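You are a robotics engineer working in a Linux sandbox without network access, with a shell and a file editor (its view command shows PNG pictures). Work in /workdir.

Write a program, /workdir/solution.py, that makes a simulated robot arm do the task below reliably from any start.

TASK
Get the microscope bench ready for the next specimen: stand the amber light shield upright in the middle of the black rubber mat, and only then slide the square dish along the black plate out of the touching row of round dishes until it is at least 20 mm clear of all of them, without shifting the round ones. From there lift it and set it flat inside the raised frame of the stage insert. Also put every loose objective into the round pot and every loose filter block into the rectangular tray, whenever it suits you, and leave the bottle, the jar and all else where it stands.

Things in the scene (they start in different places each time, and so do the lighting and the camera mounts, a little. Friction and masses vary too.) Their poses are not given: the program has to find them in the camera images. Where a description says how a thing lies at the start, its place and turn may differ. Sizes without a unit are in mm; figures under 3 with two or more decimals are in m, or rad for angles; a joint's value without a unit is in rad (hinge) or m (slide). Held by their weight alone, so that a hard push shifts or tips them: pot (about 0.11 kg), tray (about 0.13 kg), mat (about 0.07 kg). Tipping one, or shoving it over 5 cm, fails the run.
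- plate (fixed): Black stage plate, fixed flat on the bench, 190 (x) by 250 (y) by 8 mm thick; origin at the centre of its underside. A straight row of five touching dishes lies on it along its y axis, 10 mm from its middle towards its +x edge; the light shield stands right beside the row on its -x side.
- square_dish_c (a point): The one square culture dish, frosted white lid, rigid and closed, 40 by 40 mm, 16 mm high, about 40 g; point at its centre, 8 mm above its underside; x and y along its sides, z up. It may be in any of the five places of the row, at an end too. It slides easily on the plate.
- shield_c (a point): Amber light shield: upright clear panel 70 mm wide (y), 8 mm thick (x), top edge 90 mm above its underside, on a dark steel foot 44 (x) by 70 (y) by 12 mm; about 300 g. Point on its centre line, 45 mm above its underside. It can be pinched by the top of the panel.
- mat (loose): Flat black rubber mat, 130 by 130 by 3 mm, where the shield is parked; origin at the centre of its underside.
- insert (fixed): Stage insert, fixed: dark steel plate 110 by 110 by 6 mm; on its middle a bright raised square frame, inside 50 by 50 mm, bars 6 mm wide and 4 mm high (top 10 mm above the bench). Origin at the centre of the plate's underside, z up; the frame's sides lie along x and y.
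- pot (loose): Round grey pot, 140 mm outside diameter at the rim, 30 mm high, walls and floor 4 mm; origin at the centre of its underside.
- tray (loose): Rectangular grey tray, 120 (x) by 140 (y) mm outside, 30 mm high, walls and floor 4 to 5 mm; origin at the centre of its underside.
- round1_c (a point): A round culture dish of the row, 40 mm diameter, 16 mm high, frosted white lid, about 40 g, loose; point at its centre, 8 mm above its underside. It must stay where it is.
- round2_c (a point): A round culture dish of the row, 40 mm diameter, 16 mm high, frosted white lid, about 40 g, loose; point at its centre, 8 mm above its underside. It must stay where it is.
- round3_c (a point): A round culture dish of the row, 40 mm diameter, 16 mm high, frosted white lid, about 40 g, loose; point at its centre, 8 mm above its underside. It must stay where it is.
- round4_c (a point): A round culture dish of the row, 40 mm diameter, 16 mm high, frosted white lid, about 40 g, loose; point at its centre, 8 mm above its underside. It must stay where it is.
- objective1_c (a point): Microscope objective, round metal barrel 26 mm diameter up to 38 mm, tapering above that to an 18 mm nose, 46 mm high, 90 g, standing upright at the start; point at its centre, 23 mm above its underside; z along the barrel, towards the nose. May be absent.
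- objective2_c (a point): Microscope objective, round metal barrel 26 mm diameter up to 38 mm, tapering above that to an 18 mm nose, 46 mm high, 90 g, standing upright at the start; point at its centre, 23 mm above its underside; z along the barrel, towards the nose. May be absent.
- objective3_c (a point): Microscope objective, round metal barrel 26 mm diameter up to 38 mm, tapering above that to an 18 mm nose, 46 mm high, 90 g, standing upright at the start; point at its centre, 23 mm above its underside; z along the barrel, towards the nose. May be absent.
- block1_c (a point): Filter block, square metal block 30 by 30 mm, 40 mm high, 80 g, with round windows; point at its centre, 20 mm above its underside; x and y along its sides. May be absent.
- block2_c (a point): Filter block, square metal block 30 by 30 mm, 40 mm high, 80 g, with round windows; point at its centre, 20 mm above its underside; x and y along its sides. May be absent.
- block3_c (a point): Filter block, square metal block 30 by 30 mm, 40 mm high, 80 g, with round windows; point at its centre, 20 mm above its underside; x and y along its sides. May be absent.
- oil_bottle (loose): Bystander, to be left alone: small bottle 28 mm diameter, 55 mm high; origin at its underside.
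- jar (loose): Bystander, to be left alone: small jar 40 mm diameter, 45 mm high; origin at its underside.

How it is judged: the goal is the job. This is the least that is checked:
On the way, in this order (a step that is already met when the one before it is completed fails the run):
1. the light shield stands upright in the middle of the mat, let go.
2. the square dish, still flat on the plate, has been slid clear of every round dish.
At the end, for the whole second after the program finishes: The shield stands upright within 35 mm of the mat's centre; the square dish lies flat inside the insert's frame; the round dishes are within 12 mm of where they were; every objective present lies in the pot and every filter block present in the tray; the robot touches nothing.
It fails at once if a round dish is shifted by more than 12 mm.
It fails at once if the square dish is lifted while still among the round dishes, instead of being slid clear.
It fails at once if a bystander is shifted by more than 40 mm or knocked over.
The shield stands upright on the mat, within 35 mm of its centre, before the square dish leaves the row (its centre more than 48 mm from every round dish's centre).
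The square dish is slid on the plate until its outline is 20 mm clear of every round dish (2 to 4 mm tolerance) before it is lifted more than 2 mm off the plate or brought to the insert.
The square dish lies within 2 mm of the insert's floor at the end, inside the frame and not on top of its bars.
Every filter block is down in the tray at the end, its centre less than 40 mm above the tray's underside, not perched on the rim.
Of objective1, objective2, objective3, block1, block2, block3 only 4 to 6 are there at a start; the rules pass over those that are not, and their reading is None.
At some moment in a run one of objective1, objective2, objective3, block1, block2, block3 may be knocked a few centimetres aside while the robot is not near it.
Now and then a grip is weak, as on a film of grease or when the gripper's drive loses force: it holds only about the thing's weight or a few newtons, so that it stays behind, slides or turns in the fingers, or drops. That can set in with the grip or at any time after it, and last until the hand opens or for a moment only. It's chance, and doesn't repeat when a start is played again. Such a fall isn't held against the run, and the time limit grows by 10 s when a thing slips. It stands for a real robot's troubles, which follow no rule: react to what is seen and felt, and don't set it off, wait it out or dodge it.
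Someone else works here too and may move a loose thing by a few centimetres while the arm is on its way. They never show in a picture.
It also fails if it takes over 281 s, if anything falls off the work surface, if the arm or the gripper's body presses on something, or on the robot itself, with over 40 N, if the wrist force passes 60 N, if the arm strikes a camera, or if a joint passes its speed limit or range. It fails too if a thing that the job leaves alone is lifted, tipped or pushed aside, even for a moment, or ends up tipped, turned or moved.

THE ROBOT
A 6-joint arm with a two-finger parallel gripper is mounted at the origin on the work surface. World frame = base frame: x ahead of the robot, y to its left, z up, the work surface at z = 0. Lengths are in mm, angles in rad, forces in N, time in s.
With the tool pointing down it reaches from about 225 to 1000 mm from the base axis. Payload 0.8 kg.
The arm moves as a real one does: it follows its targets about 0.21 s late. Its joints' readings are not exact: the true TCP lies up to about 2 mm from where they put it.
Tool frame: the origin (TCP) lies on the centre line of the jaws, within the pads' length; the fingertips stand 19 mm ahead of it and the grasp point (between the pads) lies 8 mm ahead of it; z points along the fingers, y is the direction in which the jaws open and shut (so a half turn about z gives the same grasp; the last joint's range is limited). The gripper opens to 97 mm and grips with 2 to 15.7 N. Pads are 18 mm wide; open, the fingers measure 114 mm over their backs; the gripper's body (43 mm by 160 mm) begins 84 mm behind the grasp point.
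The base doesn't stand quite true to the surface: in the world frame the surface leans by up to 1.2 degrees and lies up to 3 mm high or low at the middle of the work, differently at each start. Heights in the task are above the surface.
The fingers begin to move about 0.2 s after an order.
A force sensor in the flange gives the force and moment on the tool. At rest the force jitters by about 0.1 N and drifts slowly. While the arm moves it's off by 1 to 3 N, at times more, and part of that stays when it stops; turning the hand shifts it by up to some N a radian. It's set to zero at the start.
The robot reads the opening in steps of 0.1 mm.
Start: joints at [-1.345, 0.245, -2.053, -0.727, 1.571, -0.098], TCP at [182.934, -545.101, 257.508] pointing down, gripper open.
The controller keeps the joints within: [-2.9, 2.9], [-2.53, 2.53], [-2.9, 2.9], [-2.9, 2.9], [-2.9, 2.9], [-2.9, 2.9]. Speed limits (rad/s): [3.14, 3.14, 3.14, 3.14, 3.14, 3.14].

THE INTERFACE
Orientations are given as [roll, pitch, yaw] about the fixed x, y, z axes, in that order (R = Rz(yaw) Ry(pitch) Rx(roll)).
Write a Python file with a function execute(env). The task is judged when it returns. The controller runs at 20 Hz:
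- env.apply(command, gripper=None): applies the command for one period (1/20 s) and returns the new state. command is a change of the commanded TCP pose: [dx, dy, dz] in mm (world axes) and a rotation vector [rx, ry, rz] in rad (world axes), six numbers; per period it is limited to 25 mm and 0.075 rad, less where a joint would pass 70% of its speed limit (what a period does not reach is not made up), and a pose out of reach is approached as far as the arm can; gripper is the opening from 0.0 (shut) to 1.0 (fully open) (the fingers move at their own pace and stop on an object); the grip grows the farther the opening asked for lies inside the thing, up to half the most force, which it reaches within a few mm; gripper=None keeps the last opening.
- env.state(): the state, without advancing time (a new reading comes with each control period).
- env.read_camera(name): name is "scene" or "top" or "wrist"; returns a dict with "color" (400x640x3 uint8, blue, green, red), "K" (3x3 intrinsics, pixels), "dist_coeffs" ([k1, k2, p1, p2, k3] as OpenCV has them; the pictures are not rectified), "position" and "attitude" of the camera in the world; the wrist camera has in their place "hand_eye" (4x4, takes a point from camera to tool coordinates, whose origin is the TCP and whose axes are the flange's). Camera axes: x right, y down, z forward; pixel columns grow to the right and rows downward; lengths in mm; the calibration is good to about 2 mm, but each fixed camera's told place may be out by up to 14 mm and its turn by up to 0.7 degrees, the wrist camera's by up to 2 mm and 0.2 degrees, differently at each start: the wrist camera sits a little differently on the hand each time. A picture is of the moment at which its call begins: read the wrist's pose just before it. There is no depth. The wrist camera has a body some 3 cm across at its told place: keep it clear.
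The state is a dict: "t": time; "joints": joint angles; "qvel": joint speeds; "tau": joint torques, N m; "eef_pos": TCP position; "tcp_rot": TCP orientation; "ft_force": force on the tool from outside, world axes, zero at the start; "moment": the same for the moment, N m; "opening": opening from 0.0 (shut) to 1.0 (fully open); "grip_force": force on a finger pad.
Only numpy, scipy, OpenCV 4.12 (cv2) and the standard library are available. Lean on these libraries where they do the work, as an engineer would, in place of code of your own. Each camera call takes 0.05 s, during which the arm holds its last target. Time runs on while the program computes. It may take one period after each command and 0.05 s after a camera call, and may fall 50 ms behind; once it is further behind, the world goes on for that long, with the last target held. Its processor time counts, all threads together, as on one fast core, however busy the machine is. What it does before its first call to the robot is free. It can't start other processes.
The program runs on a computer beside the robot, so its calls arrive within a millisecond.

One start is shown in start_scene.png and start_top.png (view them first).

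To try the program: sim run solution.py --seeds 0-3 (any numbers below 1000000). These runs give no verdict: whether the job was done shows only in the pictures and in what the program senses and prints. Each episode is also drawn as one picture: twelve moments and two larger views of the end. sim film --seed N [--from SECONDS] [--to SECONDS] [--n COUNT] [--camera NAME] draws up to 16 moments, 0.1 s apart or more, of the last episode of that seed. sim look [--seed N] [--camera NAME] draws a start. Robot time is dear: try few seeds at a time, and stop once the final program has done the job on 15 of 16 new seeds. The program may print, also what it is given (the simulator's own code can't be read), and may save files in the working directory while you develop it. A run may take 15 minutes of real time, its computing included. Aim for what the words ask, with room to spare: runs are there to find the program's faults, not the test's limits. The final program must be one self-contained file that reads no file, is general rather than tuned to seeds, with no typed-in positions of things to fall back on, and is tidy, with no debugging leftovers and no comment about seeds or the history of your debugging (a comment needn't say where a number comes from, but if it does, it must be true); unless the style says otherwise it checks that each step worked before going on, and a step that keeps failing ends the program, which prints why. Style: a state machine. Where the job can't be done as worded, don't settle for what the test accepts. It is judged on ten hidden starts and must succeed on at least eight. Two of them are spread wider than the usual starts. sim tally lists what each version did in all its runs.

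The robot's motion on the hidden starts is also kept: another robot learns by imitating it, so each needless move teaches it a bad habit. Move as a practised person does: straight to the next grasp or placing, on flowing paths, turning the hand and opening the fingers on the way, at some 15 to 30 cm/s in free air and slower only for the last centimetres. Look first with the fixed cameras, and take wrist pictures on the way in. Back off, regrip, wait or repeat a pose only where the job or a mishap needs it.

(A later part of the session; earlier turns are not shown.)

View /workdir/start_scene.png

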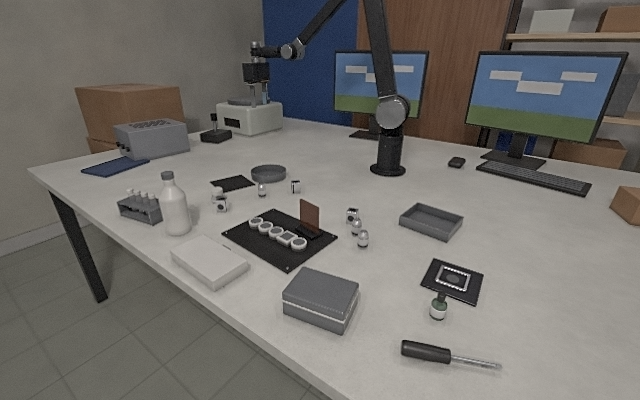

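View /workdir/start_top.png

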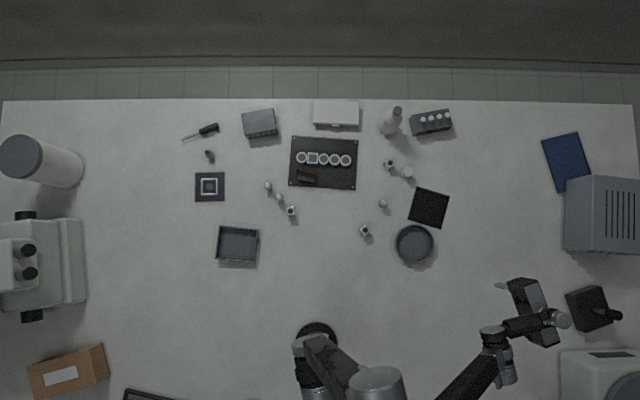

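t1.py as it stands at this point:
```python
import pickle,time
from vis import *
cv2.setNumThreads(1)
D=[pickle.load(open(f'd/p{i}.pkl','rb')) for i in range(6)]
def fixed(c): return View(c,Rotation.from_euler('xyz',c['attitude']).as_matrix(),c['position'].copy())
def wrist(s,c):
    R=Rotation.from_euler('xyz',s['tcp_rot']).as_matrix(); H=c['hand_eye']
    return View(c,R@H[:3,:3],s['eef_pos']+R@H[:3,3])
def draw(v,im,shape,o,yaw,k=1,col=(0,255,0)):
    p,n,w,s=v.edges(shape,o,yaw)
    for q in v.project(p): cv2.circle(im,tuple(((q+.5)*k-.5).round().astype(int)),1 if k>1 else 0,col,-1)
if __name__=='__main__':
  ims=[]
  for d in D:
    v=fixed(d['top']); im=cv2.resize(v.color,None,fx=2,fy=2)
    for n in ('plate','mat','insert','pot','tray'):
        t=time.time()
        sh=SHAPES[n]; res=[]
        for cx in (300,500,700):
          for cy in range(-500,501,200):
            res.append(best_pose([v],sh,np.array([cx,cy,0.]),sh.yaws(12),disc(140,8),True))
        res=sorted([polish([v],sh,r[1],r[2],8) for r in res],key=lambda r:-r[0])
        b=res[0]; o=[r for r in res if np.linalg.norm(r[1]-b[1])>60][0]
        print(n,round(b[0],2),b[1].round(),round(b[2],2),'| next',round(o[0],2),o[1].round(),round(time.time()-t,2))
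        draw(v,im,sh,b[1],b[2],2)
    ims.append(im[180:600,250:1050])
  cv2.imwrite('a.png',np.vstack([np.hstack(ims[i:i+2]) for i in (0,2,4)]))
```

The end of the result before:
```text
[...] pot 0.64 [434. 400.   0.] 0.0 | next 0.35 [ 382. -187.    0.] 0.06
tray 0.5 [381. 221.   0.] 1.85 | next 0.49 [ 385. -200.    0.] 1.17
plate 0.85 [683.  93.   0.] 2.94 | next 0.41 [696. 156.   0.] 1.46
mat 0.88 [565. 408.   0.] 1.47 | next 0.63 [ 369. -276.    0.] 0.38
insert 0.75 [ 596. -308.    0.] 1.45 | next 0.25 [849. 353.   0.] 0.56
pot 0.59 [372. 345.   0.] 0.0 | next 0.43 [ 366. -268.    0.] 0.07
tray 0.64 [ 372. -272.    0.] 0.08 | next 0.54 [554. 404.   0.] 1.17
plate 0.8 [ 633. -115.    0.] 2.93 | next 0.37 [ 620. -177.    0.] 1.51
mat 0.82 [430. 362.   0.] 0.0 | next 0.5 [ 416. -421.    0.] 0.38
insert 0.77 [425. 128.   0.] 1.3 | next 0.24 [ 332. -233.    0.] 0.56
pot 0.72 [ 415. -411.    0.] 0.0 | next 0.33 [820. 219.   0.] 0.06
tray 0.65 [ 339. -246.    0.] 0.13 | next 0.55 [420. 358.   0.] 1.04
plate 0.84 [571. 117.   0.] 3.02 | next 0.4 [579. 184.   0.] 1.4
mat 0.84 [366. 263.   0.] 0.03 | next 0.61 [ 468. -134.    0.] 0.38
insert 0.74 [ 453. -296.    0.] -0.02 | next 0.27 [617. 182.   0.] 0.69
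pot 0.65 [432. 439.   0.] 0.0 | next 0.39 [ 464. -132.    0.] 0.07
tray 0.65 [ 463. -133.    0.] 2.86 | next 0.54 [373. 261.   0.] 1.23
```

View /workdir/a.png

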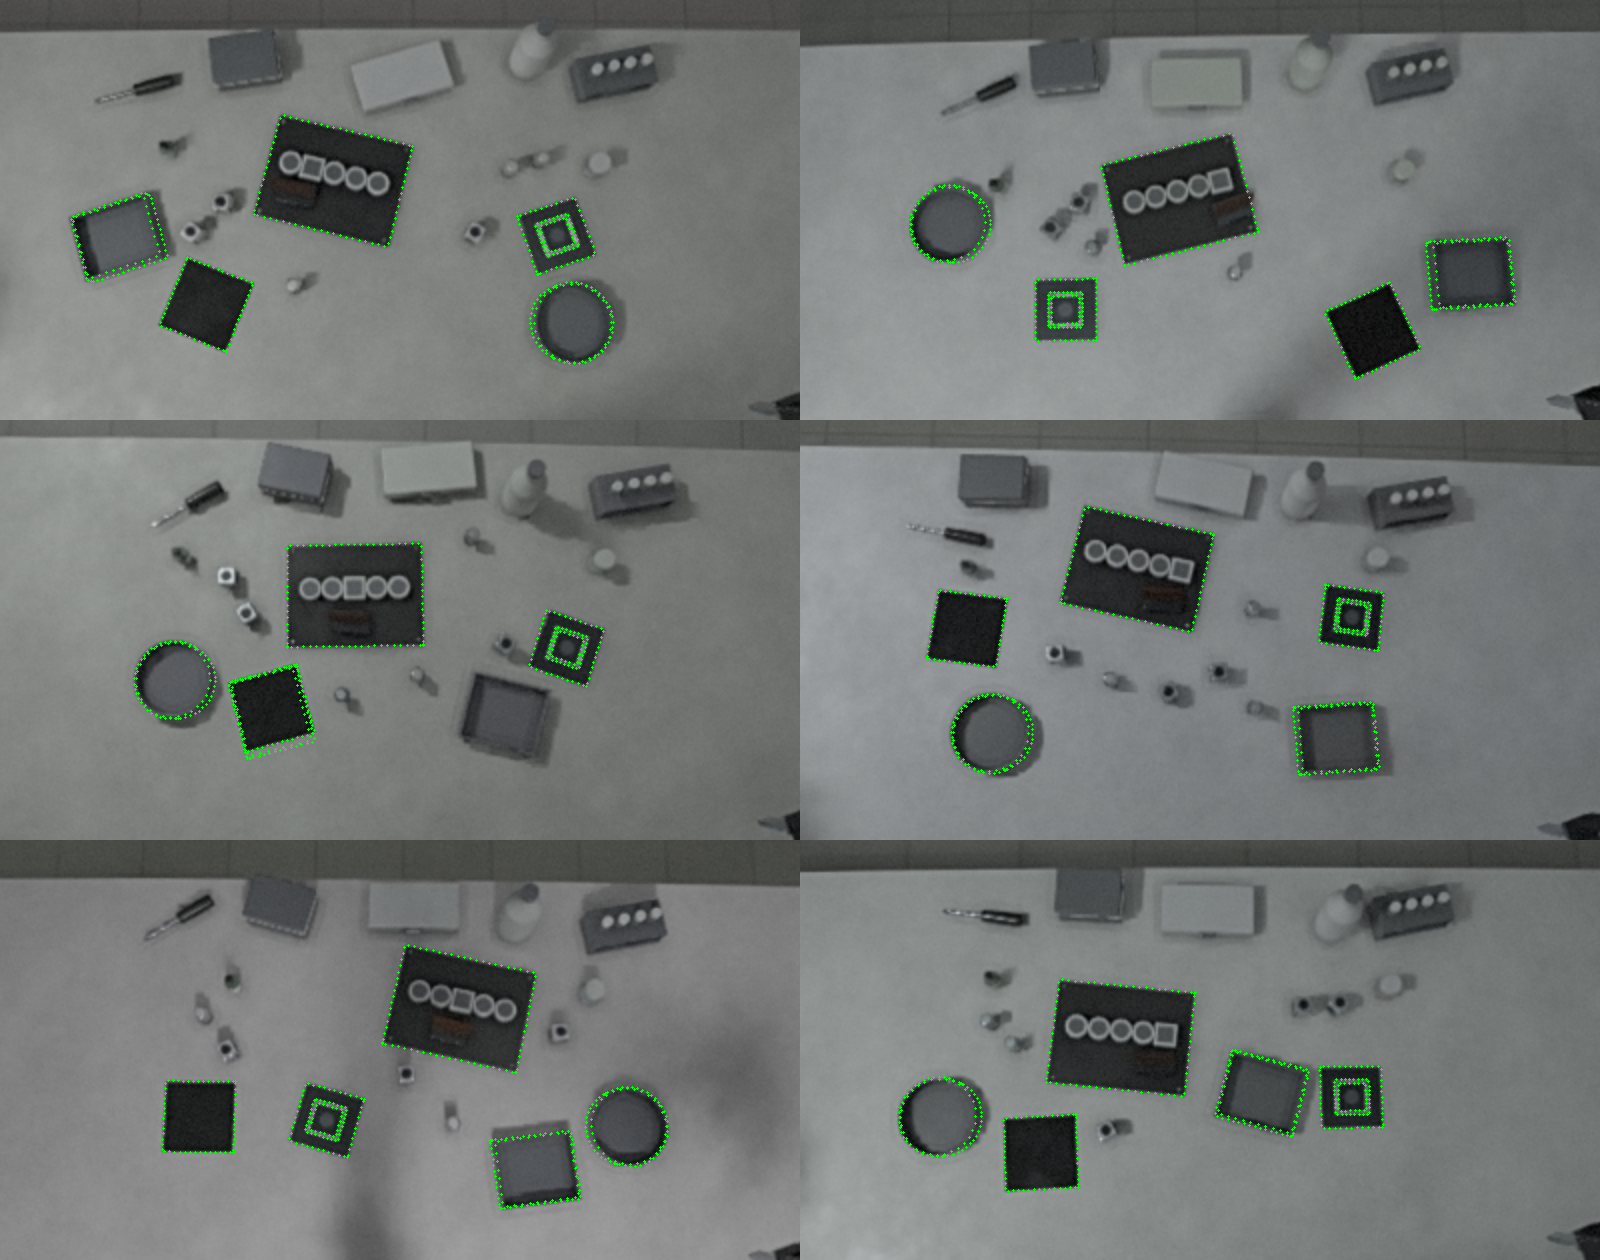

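```bash
cd /workdir; cat > t2.py <<'E'
from t1 import *
import itertools
def cub(x,y,z): return np.array(list(itertools.product(x,y,z)),float)
def masked(s,c):
    v=wrist(s,c); R=Rotation.from_euler('xyz',s['tcp_rot']).as_matrix(); h=s['opening']*48.5
    for sg in (1,-1):
        for pts in (np.r_[cub((-11,11),(sg*(h-2),sg*(h+10)),(20,)),cub((-16,16),(sg*(h-2),sg*(h+14)),(-70,))], cub((-20,20),(sg*(h-2),sg*(h+42)),(-62,-76))):
            v.hide(pts@R.T+s['eef_pos'])
    v.valid[376:]=0
    return v
def bigs(d):
    v=fixed(d['top']); out={}
    for n in ('plate','insert','pot','mat','tray'):
        sh=SHAPES[n]; res=[]
        for cx in (400,600):
          for cy in range(-500,501,200):
            res.append(best_pose([v],sh,np.array([cx,cy,0.]),sh.yaws(16),disc(140,10),True))
        res=sorted([polish([v],sh,r[1],r[2],10) for r in res],key=lambda r:-r[0])
        out[n]=[r for r in res if all(np.linalg.norm(r[1]-o[1])>80 for o in out.values())][0]
    return out
if __name__=='__main__':
  ims=[];B=[]
  for di,d in enumerate(D):
    b=bigs(d);B.append(b);print('seed',di)
    for n,(sc,o,yaw) in b.items():
      sh=SHAPES[n]; print(' ',n,o.round(),round(yaw,2))
      for k,(s,c) in enumerate(d['w']):
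        v=masked(s,c)
        seen=v.match(sh,o,yaw,np.zeros((1,2)))[1][0]
        if seen<.8: continue
        r=best_pose([v],sh,o,yaw+np.array([-.04,0,.04]),disc(40,3),True)
        R=[polish([v],sh,np.r_[r[1][:2]+(v.position[:2]-r[1][:2])*z/v.position[2],z],r[2],3,4) for z in np.arange(-12,12.1,.5)]
        r=max(R,key=lambda r:r[0])
        print('     ',k,round(seen,2),round(r[0],2),r[1].round(1),round(r[2],3),'moving' if abs(s['qvel']).max()>.05 else '')
        c.setdefault('im',c['color'].copy()); 
        if n!='x': draw(v,c['im'],sh,r[1],r[2]); c['mask']=v.valid
  pickle.dump(B,open('B.pkl','wb'))
  L=[]
  for i,k in ((0,14),(0,6),(5,3),(5,14),(1,9),(3,14)):
    c=D[i]['w'][k][1]; im=c['im']; im[c['mask']==0,2]=150; L.append(cv2.resize(im,None,fx=1.5,fy=1.5))
  cv2.imwrite('a.png',np.vstack([np.hstack(L[i:i+2]) for i in (0,2,4)]))
E
python3 t2.py
```

View /workdir/a.png

```text
seed 0
  plate [618.  92.   0.] 2.89
      4 0.81 0.76 [608.7  84.2   8. ] 2.889 moving
      5 1.0 0.78 [609.9  86.1   9. ] 2.894 moving
      6 1.0 0.76 [610.   86.7   9. ] 2.896 
      7 0.91 0.74 [607.5  91.    2. ] 2.894 moving
      8 0.83 0.82 [6.066e+02 9.040e+01 5.000e-01] 2.893 moving
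      9 0.83 0.82 [6.066e+02 9.040e+01 5.000e-01] 2.894 
      11 0.9 0.68 [609.7  87.1   7.5] 2.898 moving
  insert [ 511. -309.    0.] 0.3
      2 1.0 0.82 [ 507.1 -312.1   -3.5] 0.3 moving
      3 0.94 0.83 [ 505.4 -312.2   -2.5] 0.304 moving
      4 1.0 0.82 [ 504.2 -311.7   -3. ] 0.304 moving
      5 1.0 0.84 [ 502.2 -313.9   -6.5] 0.307 moving
      6 1.0 0.84 [ 501.8 -314.    -6.5] 0.307 
      7 1.0 0.83 [ 500.6 -317.2   -8.5] 0.307 moving
      11 0.81 0.82 [ 501.2 -315.2   -6. ] 0.307 moving
      12 1.0 0.83 [ 501.8 -313.7   -5.5] 0.307 moving
      13 1.0 0.82 [ 503.9 -311.4   -3. ] 0.307 moving
      14 1.0 0.82 [ 504.  -311.5   -3. ] 0.307 
  pot [ 355. -325.    0.] 0.0
      2 0.9 0.56 [ 350.  -334.7   -0.5] 0.0 moving
      3 1.0 0.59 [ 350.6 -331.2   -1.5] 0.0 moving
      4 1.0 0.61 [ 348.  -330.5   -4. ] 0.0 moving
  mat [396. 321.   0.] 1.18
  tray [516. 479.   0.] 0.31
seed 1
  plate [570.  34.   0.] 0.23
      4 1.0 0.8 [583.   16.8  -5. ] 0.216 moving
      5 0.96 0.75 [584.2  14.4   1.5] 0.216 moving
      6 1.0 0.75 [584.7  14.8   2.5] 0.216 
      7 0.96 0.73 [581.1  16.8  -4. ] 0.218 moving
      8 0.95 0.73 [579.7  16.2  -3.5] 0.218 moving
      9 0.9 0.73 [579.6  15.9  -4. ] 0.218 
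      10 0.94 0.76 [579.9  16.7  -4. ] 0.218 moving
      11 0.85 0.69 [581.3  16.9  -3.5] 0.219 moving
      12 0.84 0.73 [581.9  16.9  -4. ] 0.216 moving
  insert [371. 242.   0.] 0.0
  pot [530. 450.   0.] 0.0
  mat [ 322. -310.    0.] 0.39
      2 0.9 0.85 [ 333.8 -329.7   -1. ] 0.38 moving
      3 0.93 0.84 [ 332.5 -329.7    1. ] 0.384 moving
  tray [ 420. -489.    0.] 0.02
      0 1.0 0.62 [ 432.7 -512.2   -2. ] 0.017 
      1 1.0 0.58 [ 4.315e+02 -5.123e+02 -5.000e-01] 0.02 moving
seed 2
  plate [600.  79.   0.] 0.04
      4 0.92 0.71 [601.4  81.4   3.5] 0.039 moving
      5 1.0 0.73 [601.5  87.3  -2. ] 0.03 moving
      6 1.0 0.77 [601.2  87.7  -2.5] 0.034 
      7 1.0 0.8 [600.5  87.8  -2.5] 0.032 moving
      8 0.98 0.8 [599.3  87.8  -1.5] 0.032 moving
      9 0.98 0.79 [599.3  87.7  -2. ] 0.032 
      10 0.91 0.79 [599.7  87.8  -2. ] 0.032 moving
      11 0.9 0.7 [600.8  87.8  -2. ] 0.034 moving
      12 0.85 0.73 [601.6  88.2  -2.5] 0.034 moving
  insert [ 511. -312.    0.] 1.25
      2 1.0 0.73 [ 510.2 -306.1   -3. ] 1.243 moving
      3 0.95 0.77 [ 510.2 -304.5   -4. ] 1.243 moving
      4 1.0 0.84 [ 509.4 -303.6   -6. ] 1.243 moving
      5 1.0 0.81 [ 507.6 -305.5   -9.5] 1.24 moving
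      6 1.0 0.8 [ 506.9 -305.9  -10. ] 1.24 
      7 0.96 0.77 [ 506.4 -306.8   -9.5] 1.24 moving
      12 1.0 0.78 [ 507.3 -305.3   -8.5] 1.24 moving
      13 1.0 0.84 [ 509.3 -303.5   -6.5] 1.243 moving
      14 1.0 0.83 [ 509.5 -303.3   -6.5] 1.243 
  pot [434. 400.   0.] 0.0
  mat [389. 226.   0.] 0.29
  tray [ 385. -200.    0.] 2.92
      3 1.0 0.6 [ 387.2 -191.8    5.5] 2.909 moving
      4 0.85 0.59 [ 386.1 -189.2   -9. ] 2.912 moving
seed 3
  plate [684.  92.   0.] 2.94
  insert [ 596. -308.    0.] 1.45
      5 1.0 0.82 [ 581.  -312.9   -9. ] 1.432 moving
      6 1.0 0.81 [ 580.  -313.9   -9.5] 1.432 
      7 0.83 0.75 [ 579.5 -314.3  -10. ] 1.429 moving
      12 1.0 0.78 [ 579.6 -313.7   -8.5] 1.429 moving
      13 0.87 0.82 [ 581.4 -311.6   -7. ] 1.432 moving
      14 0.87 0.82 [ 581.7 -311.1   -7. ] 1.432 
  pot [372. 345.   0.] 0.0
  mat [565. 408.   0.] 1.45
  tray [ 372. -272.    0.] 0.08
      2 0.84 0.58 [ 358.1 -282.6    6. ] 0.063 moving
      3 1.0 0.64 [ 361.9 -275.8   -3. ] 0.063 moving
seed 4
  plate [ 634. -115.    0.] 2.93
      5 0.93 0.81 [ 646.  -118.6   -2.5] 2.925 moving
      6 1.0 0.8 [ 645.9 -118.4   -2.5] 2.927 
      7 0.98 0.79 [ 645.  -117.9   -1.5] 2.927 moving
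      11 0.86 0.77 [ 645.2 -118.    -2. ] 2.925 moving
  insert [425. 128.   0.] 1.3
      6 0.82 0.82 [434.3 125.6  -0.5] 1.302 
      10 0.87 0.79 [433.8 126.3   1.5] 1.302 moving
  pot [ 415. -411.    0.] 0.0
      0 0.92 0.66 [ 431.6 -418.4   -4.5] 0.0 
      1 1.0 0.62 [ 430.9 -419.1   -3.5] 0.0 moving
      2 1.0 0.6 [ 428.3 -420.5   -0.5] 0.0 moving
      3 1.0 0.63 [ 425.7 -424.7  -10.5] 0.0 moving
      4 1.0 0.65 [ 425.7 -420.9   -0.5] 0.0 moving
      13 0.91 0.67 [ 425.5 -419.8    1. ] 0.0 moving
      14 1.0 0.68 [ 425.2 -420.     0.5] 0.0 
  mat [430. 362.   0.] 0.0
      7 0.85 0.87 [437.1 364.2  -2.5] 0.0 moving
      8 0.95 0.83 [436.5 363.2  -2. ] 0.0 moving
      9 0.93 0.83 [436.5 363.3  -2. ] -0.003 
  tray [ 339. -246.    0.] 0.12
      3 1.0 0.63 [ 352.5 -256.4   12. ] 0.134 moving
seed 5
  plate [571. 118.   0.] 3.03
      4 0.84 0.81 [575.9 115.7  -1.5] 3.025 moving
      5 0.96 0.78 [ 5.764e+02  1.166e+02 -5.000e-01] 3.03 moving
      6 0.94 0.77 [5.770e+02 1.164e+02 5.000e-01] 3.03 
      7 0.94 0.77 [ 5.759e+02  1.176e+02 -5.000e-01] 3.028 moving
      8 0.93 0.8 [573.3 118.3  -3. ] 3.023 moving
      9 0.95 0.79 [573.3 118.2  -3.5] 3.023 
      10 0.91 0.77 [573.8 118.4  -2.5] 3.025 moving
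      11 0.92 0.73 [ 5.764e+02  1.173e+02 -5.000e-01] 3.028 moving
  insert [ 454. -295.    0.] 0.0
      1 0.89 0.8 [ 461.3 -303.8  -12. ] -0.011 moving
      2 1.0 0.83 [ 460.3 -303.9  -10.5] -0.007 moving
      3 1.0 0.83 [ 459.4 -303.2   -9.5] -0.004 moving
      4 1.0 0.84 [ 458.5 -302.1   -9.5] -0.004 moving
      5 1.0 0.86 [ 456.3 -302.7  -12. ] 0.0 moving
      6 1.0 0.84 [ 455.9 -302.4  -12. ] 0.004 
      7 0.96 0.81 [ 455.3 -303.2  -12. ] 0.0 moving
      11 0.91 0.81 [ 454.9 -303.5  -12. ] -0.007 moving
      12 0.99 0.84 [ 455.7 -303.1  -12. ] -0.004 moving
      13 1.0 0.84 [ 458.2 -301.4   -9.5] 0.0 moving
      14 0.99 0.82 [ 458.6 -301.4   -9. ] -0.004 
  pot [432. 439.   0.] 0.0
  mat [366. 264.   0.] 0.04
  tray [ 464. -132.    0.] 2.85
      3 0.87 0.63 [ 467.5 -142.2    3.5] 2.849 moving
      4 1.0 0.65 [ 469.7 -136.7    3. ] 2.852 moving
      5 0.8 0.6 [ 472.1 -132.     8.5] 2.849 moving
      14 0.84 0.65 [ 470.7 -137.9    1.5] 2.855
```

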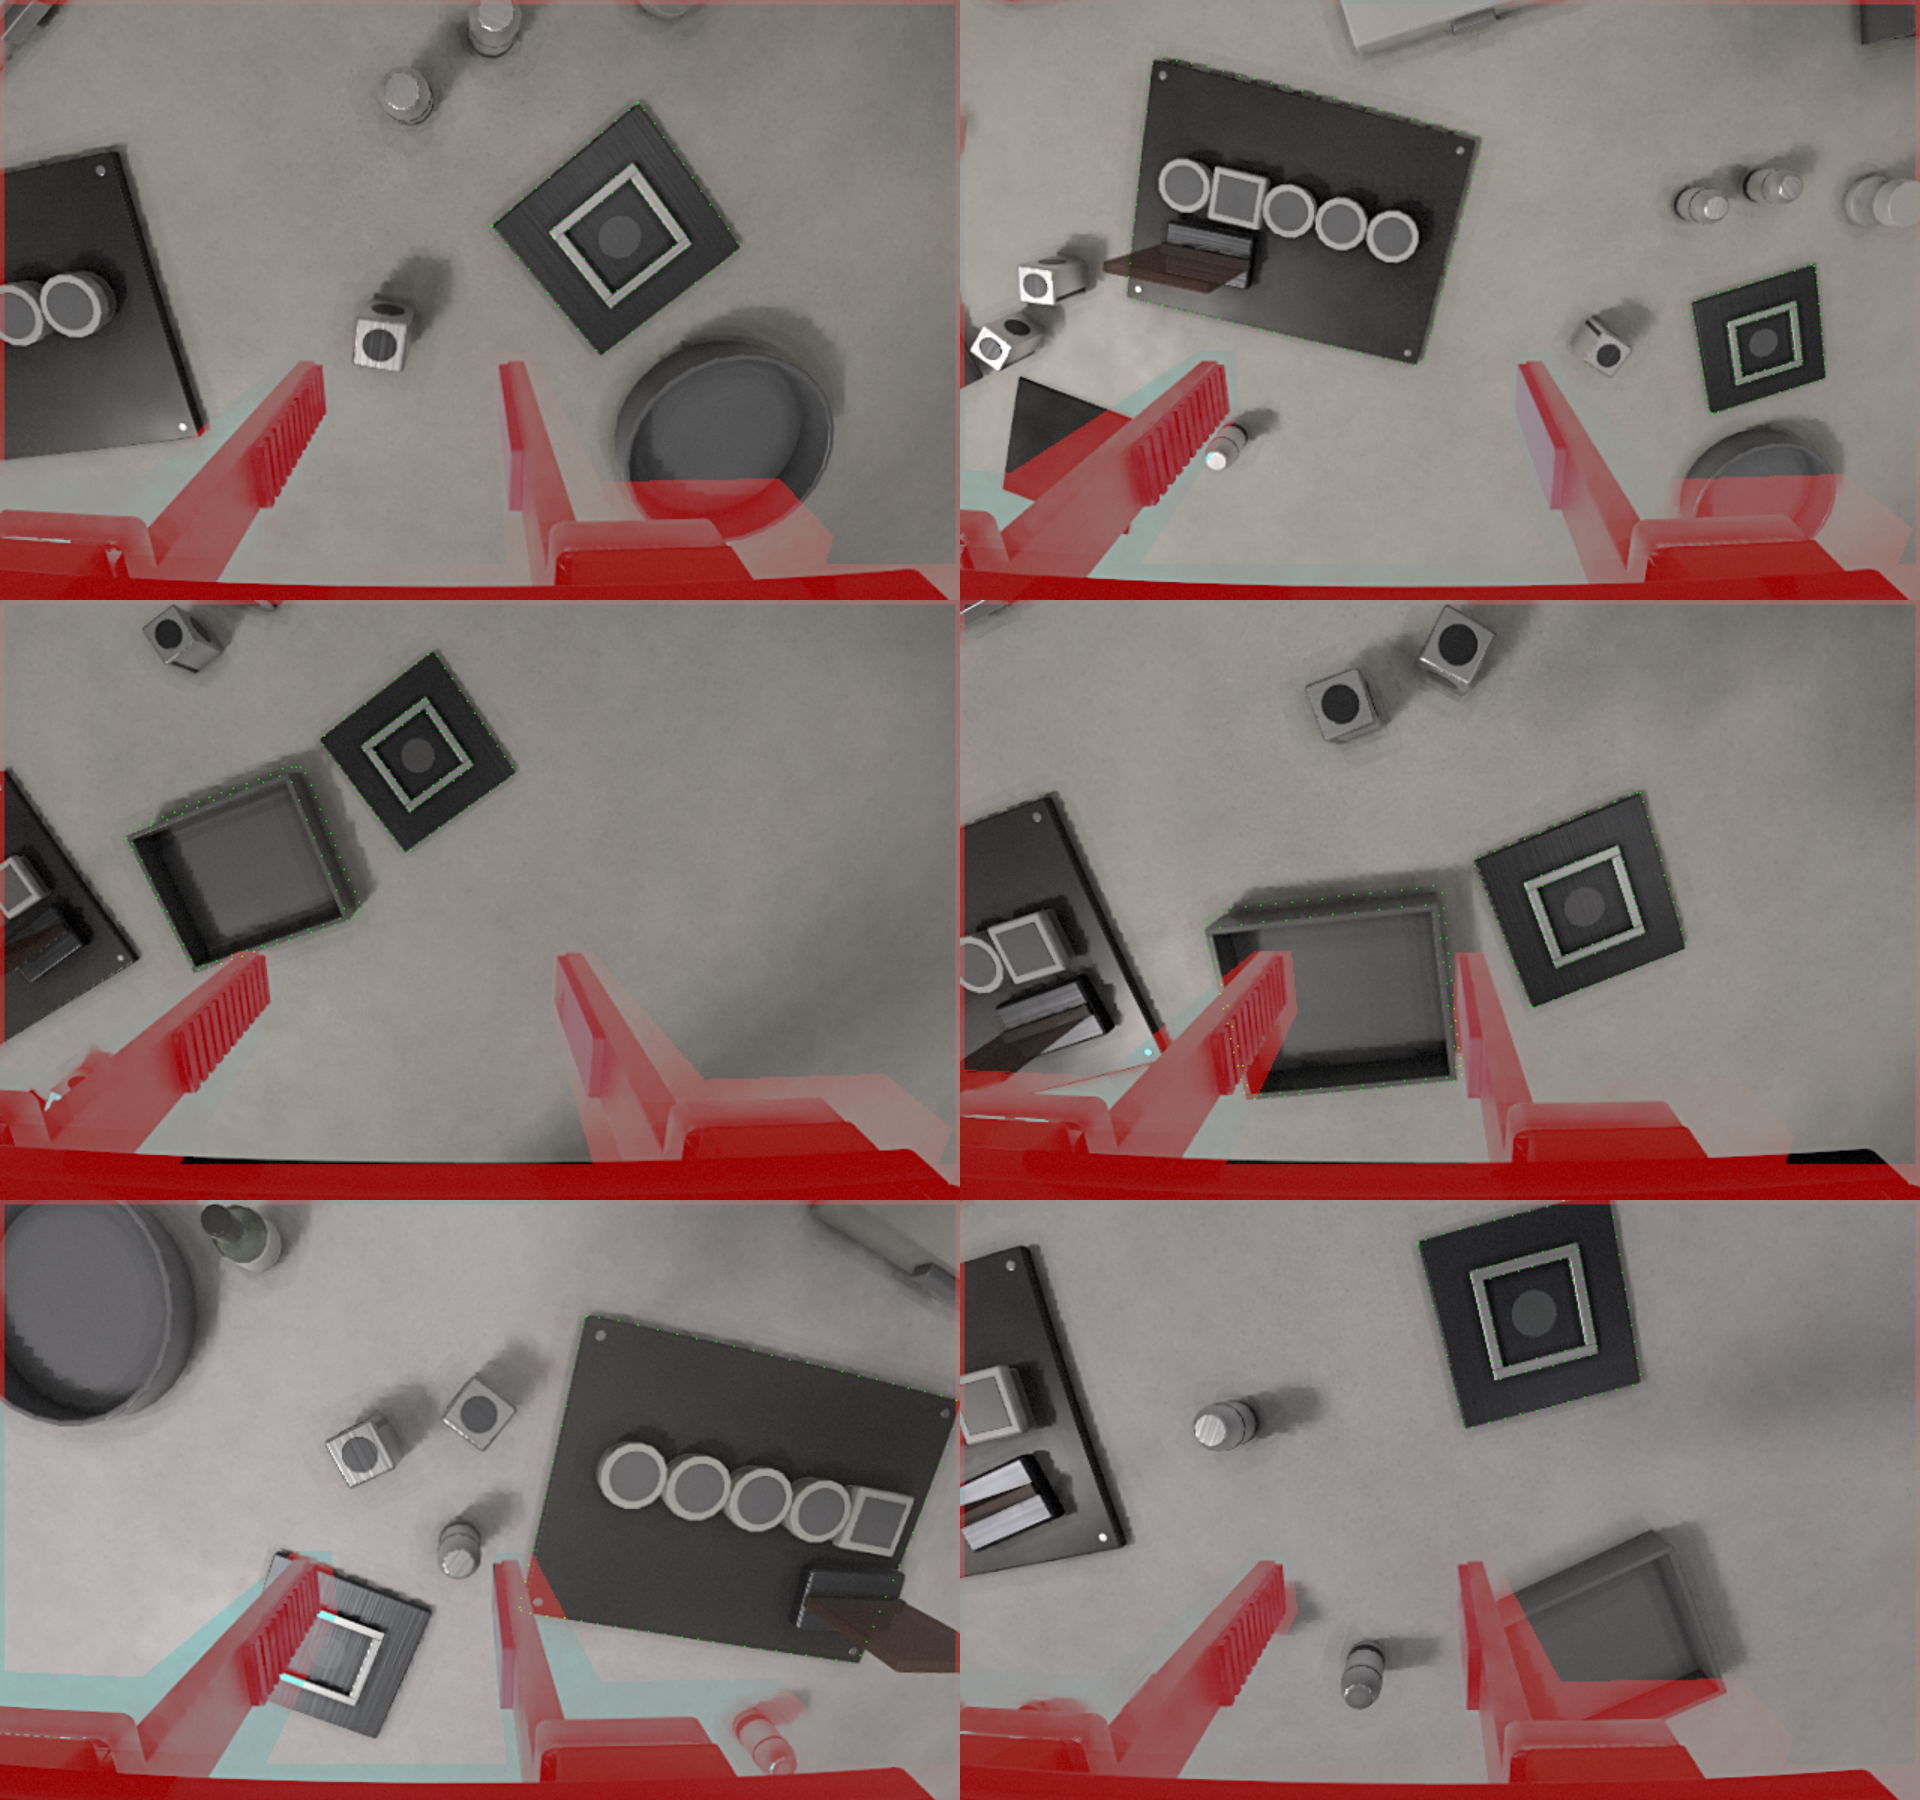

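```bash
cd /workdir; cat > t3.py <<'E'
from t2 import *
B=pickle.load(open('B.pkl','rb'))
def corners(sh,o,yaw,grow=0):
    sx,sy,sz=sh.size
    return cub((-sx/2-grow,sx/2+grow),(-sy/2-grow,sy/2+grow),(0,sz))@rot_z(yaw).T+o
def align(v,b):
    X=[];U=[]
    for n in ('plate','mat','insert','pot'):
        sh=SHAPES[n];_,o,yaw=b[n]
        r=best_pose([v],sh,o,yaw+np.array([-.04,0,.04]),disc(70,4),True); r=polish([v],sh,r[1],r[2],4)
        print('  scene',n,round(r[0],2),(r[1]-o).round())
        X.append(corners(sh,o,yaw));U.append(v.project(corners(sh,r[1],r[2])))
    X=np.concatenate(X);U=np.concatenate(U)
    ok,rv,tv=cv2.solvePnP(X,U,v.K,v.dist,cv2.Rodrigues(v.rotation.T)[0],(-v.rotation.T@v.position).reshape(3,1),True)
    v.rotation=cv2.Rodrigues(rv)[0].T; v.position=-v.rotation@tv.ravel()
    print('  res',np.abs(v.project(X)-U).max())
ims=[];PP=[]
for d,b in zip(D,B):
    top=fixed(d['top']);sc=fixed(d['scene']);align(sc,b)
    t=time.time()
    g=cv2.cvtColor(top.color,cv2.COLOR_BGR2GRAY).astype(np.float32)
    dog=np.abs(cv2.GaussianBlur(g,(0,0),1)-cv2.GaussianBlur(g,(0,0),3))/cv2.GaussianBlur(g,(0,0),6)
    en=cv2.GaussianBlur(dog,(0,0),2)
    res=[]
    for cx in range(280,780,60):
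      for cy in range(-570,571,60):
        off=np.stack(np.meshgrid(np.arange(-30,30,3.),np.arange(-30,30,3.)),-1).reshape(-1,2)
        o=np.array([cx,cy,0.]); uv=top.project(np.c_[off+o[:2],np.full(len(off),25)]).round().astype(int)
        ok=en[uv[:,1],uv[:,0]]>.015
        for n,(s,p,yaw) in b.items():
            q=(off+o[:2]-p[:2])@rot_z(yaw)[:2,:2]
            ok&=(np.linalg.norm(q,axis=1)>80) if n=='pot' else (np.abs(q)>SHAPES[n].size[:2]/2+10).any(1)
        if not ok.any(): continue
        for n in ('objective','block','jar','bottle'):
            sh=SHAPES[n]; r=best_pose([top,sc],sh,o,sh.yaws(6),off[ok]); r=polish([top,sc],sh,r[1],r[2],3,2)
            res.append((r[0],n,r[1],r[2]))
    res.sort(key=lambda r:-r[0]); keep=[]
    for r in res:
        if all(np.linalg.norm(r[2]-k[2])>32 for k in keep): keep.append(r)
    print('time',time.time()-t)
    i1=cv2.resize(top.color,None,fx=2,fy=2);i2=cv2.resize(sc.color,None,fx=2,fy=2)
    for r in keep[:11]:
        uv=top.project(r[2]+25*UP).round().astype(int)
        print(round(r[0],2),r[1],r[2].round(),'en',en[uv[1],uv[0]].round(3),[(q[1],round(q[0],2)) for q in res if q is not r and np.linalg.norm(q[2]-r[2])<20 and q[1]!=r[1]][:2])
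        for v,im in((top,i1),(sc,i2)):
            cv2.putText(im,r[1][:2]+'%d'%(r[0]*100),tuple((v.project(r[2])*2+(8,14)).astype(int)),0,.45,(0,0,255))
    PP.append(keep[:11])
    ims.append(np.hstack([i1[200:560,300:1000],i2[300:660,300:1000],cv2.cvtColor(cv2.resize(np.clip(en*5000,0,255).astype(np.uint8),None,fx=2,fy=2)[200:560,350:950],cv2.COLOR_GRAY2BGR)]))
cv2.imwrite('a.png',np.vstack(ims)); pickle.dump(PP,open('PP.pkl','wb'))
E
python3 t3.py
```

View /workdir/a.png

```text
  scene plate 0.71 [-30. -12.   0.]
  scene mat 0.73 [-48. -11.   0.]
  scene insert 0.59 [-22. -12.   0.]
  scene pot 0.75 [-24. -15.   0.]
  res 1.5760744992114155
time 1.4121160507202148
0.6 bottle [678. 389.   0.] en 0.165 [('objective', 0.32), ('block', 0.27)]
0.46 block [522. 342.   0.] en 0.186 [('bottle', 0.33), ('objective', 0.29)]
0.45 block [ 515. -159.    0.] en 0.183 [('bottle', 0.36), ('jar', 0.29)]
0.44 block [575. 290.   0.] en 0.194 [('bottle', 0.38), ('objective', 0.33)]
0.39 objective [423. 161.   0.] en 0.101 [('bottle', 0.26), ('block', 0.2)]
0.39 jar [ 636. -383.    0.] en 0.066 [('objective', 0.27)]
0.36 objective [ 644. -284.    0.] en 0.083 [('block', 0.18), ('block', 0.18)]
0.34 objective [ 630. -225.    0.] en 0.076 [('jar', 0.25), ('bottle', 0.21)]
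0.26 bottle [ 768. -456.    0.] en 0.1 []
0.26 bottle [ 659. -315.    0.] en 0.059 [('objective', 0.18), ('block', 0.18)]
0.22 bottle [588. 414.   0.] en 0.104 []
  scene plate 0.6 [ 34. -12.   0.]
  scene mat 0.74 [34. -4.  0.]
  scene insert 0.65 [ 30. -16.   0.]
  scene pot 0.56 [ 28. -18.   0.]
  res 1.4217878657295273
time 1.2668492794036865
0.55 bottle [598. 364.   0.] en 0.207 [('objective', 0.36), ('objective', 0.31)]
0.48 block [516. 264.   0.] en 0.182 [('bottle', 0.35), ('jar', 0.29)]
0.48 objective [430. -61.   0.] en 0.061 [('bottle', 0.29), ('bottle', 0.25)]
0.43 block [560. 214.   0.] en 0.159 [('bottle', 0.4), ('objective', 0.26)]
0.39 objective [479. 191.   0.] en 0.06 [('jar', 0.22), ('bottle', 0.21)]
0.31 jar [ 611. -364.    0.] en 0.049 [('objective', 0.29), ('objective', 0.29)]
0.22 block [ 758. -445.    0.] en 0.125 [('objective', 0.13)]
0.21 block [ 633. -393.    0.] en 0.068 [('bottle', 0.13)]
0.21 bottle [778. 288.   0.] en 0.054 [('jar', 0.15), ('objective', 0.14)]
0.19 bottle [ 788. -338.    0.] en 0.052 [('jar', 0.13)]
0.17 block [ 488. -507.    0.] en 0.052 [('objective', 0.17), ('bottle', 0.17)]
  scene plate 0.54 [ 2. 13.  0.]
  scene mat 0.58 [12. 12.  0.]
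  scene insert 0.48 [13. 26.  0.]
  scene pot 0.55 [18. 12.  0.]
  res 2.013709309496562
time 1.471193790435791
0.51 bottle [661. 401.   0.] en 0.167 [('objective', 0.35), ('objective', 0.35)]
0.46 block [556. 272.   0.] en 0.174 [('bottle', 0.33), ('jar', 0.31)]
0.45 objective [ 710. -134.    0.] en 0.073 [('bottle', 0.24), ('jar', 0.24)]
0.44 block [624. 311.   0.] en 0.188 [('bottle', 0.37), ('objective', 0.36)]
0.43 bottle [ 510. -193.    0.] en 0.158 [('block', 0.41), ('jar', 0.25)]
0.39 objective [415.  96.   0.] en 0.077 [('block', 0.22)]
0.38 objective [456. -37.   0.] en 0.059 [('block', 0.27), ('bottle', 0.27)]
0.31 jar [ 671. -374.    0.] en 0.095 [('objective', 0.26), ('objective', 0.13)]
0.29 bottle [429. -65.   0.] en 0.086 [('block', 0.17), ('block', 0.17)]
0.24 objective [789. 341.   0.] en 0.237 [('block', 0.22), ('bottle', 0.19)]
0.22 block [ 648. -406.    0.] en 0.077 [('bottle', 0.2), ('objective', 0.16)]
  scene plate 0.49 [-14.   6.   0.]
  scene mat 0.71 [-18.   0.   0.]
  scene insert 0.43 [ 6. 41.  0.]
  scene pot 0.59 [-6.  5.  0.]
  res 2.374386861540472
time 1.4124774932861328
0.49 block [450.  32.   0.] en 0.196 [('bottle', 0.36), ('objective', 0.32)]
0.47 block [517. 237.   0.] en 0.193 [('bottle', 0.34), ('bottle', 0.29)]
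0.41 block [487. -57.   0.] en 0.195 [('bottle', 0.3), ('bottle', 0.3)]
0.4 objective [ 607. -118.    0.] en 0.052 [('bottle', 0.35), ('bottle', 0.35)]
0.35 objective [474. 138.   0.] en 0.05 [('bottle', 0.23), ('block', 0.23)]
0.34 objective [673. 402.   0.] en 0.195 [('bottle', 0.33), ('bottle', 0.28)]
0.32 objective [ 425. -123.    0.] en 0.061 [('bottle', 0.25), ('jar', 0.16)]
0.29 jar [ 702. -349.    0.] en 0.079 [('objective', 0.23), ('block', 0.15)]
0.22 bottle [ 696. -382.    0.] en 0.086 [('jar', 0.2), ('block', 0.18)]
0.22 bottle [736. 437.   0.] en 0.226 [('block', 0.21), ('objective', 0.19)]
0.22 bottle [729. 394.   0.] en 0.245 [('objective', 0.18), ('block', 0.15)]
  scene plate 0.71 [ -2. -15.   0.]
  scene mat 0.73 [-21.  -4.   0.]
  scene insert 0.59 [-19. -14.   0.]
  scene pot 0.77 [-14. -39.   0.]
  res 1.7399614368226821
time 1.2305963039398193
0.51 bottle [679. 305.   0.] en 0.2 [('objective', 0.38), ('block', 0.33)]
0.45 block [550. 308.   0.] en 0.183 [('bottle', 0.31), ('objective', 0.27)]
0.44 block [ 583. -293.    0.] en 0.168 [('bottle', 0.37), ('jar', 0.29)]
0.42 objective [ 416. -100.    0.] en 0.072 [('block', 0.18), ('jar', 0.18)]
0.42 block [506. -15.   0.] en 0.188 [('bottle', 0.3), ('jar', 0.23)]
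0.39 objective [612. 356.   0.] en 0.081 [('jar', 0.2), ('jar', 0.16)]
0.38 jar [ 662. -355.    0.] en 0.064 [('objective', 0.27), ('objective', 0.27)]
0.22 block [ 758. -470.    0.] en 0.114 [('bottle', 0.2), ('bottle', 0.2)]
0.19 block [ 710. -273.    0.] en 0.009 []
0.19 bottle [ 762. -103.    0.] en 0.064 [('block', 0.13), ('objective', 0.06)]
0.18 bottle [ 734. -378.    0.] en 0.102 [('objective', 0.17), ('objective', 0.17)]
  scene plate 0.84 [-2. -9.  0.]
  scene mat 0.86 [-14. -10.   0.]
  scene insert 0.49 [ 10. -11.   0.]
  scene pot 0.74 [-17.  -3.   0.]
  res 1.9026172589205999
time 1.1965982913970947
0.57 bottle [681. 347.   0.] en 0.184 [('objective', 0.36), ('block', 0.27)]
0.47 block [402. 143.   0.] en 0.201 [('bottle', 0.35), ('objective', 0.29)]
0.42 block [ 618. -209.    0.] en 0.186 [('bottle', 0.4), ('bottle', 0.31)]
0.41 block [ 621. -274.    0.] en 0.183 [('bottle', 0.28), ('jar', 0.27)]
0.37 objective [602. 352.   0.] en 0.086 [('jar', 0.22), ('jar', 0.17)]
0.31 jar [ 650. -369.    0.] en 0.06 [('objective', 0.23), ('objective', 0.15)]
0.25 jar [408. 111.   0.] en 0.138 [('bottle', 0.32), ('objective', 0.28)]
0.22 bottle [ 770. -338.    0.] en 0.098 [('block', 0.21), ('objective', 0.15)]
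0.21 objective [ 756. -367.    0.] en 0.077 [('block', 0.14)]
0.21 block [609. 318.   0.] en 0.094 []
0.2 block [560. 281.   0.] en 0.11 [('bottle', 0.15), ('objective', 0.13)]
```

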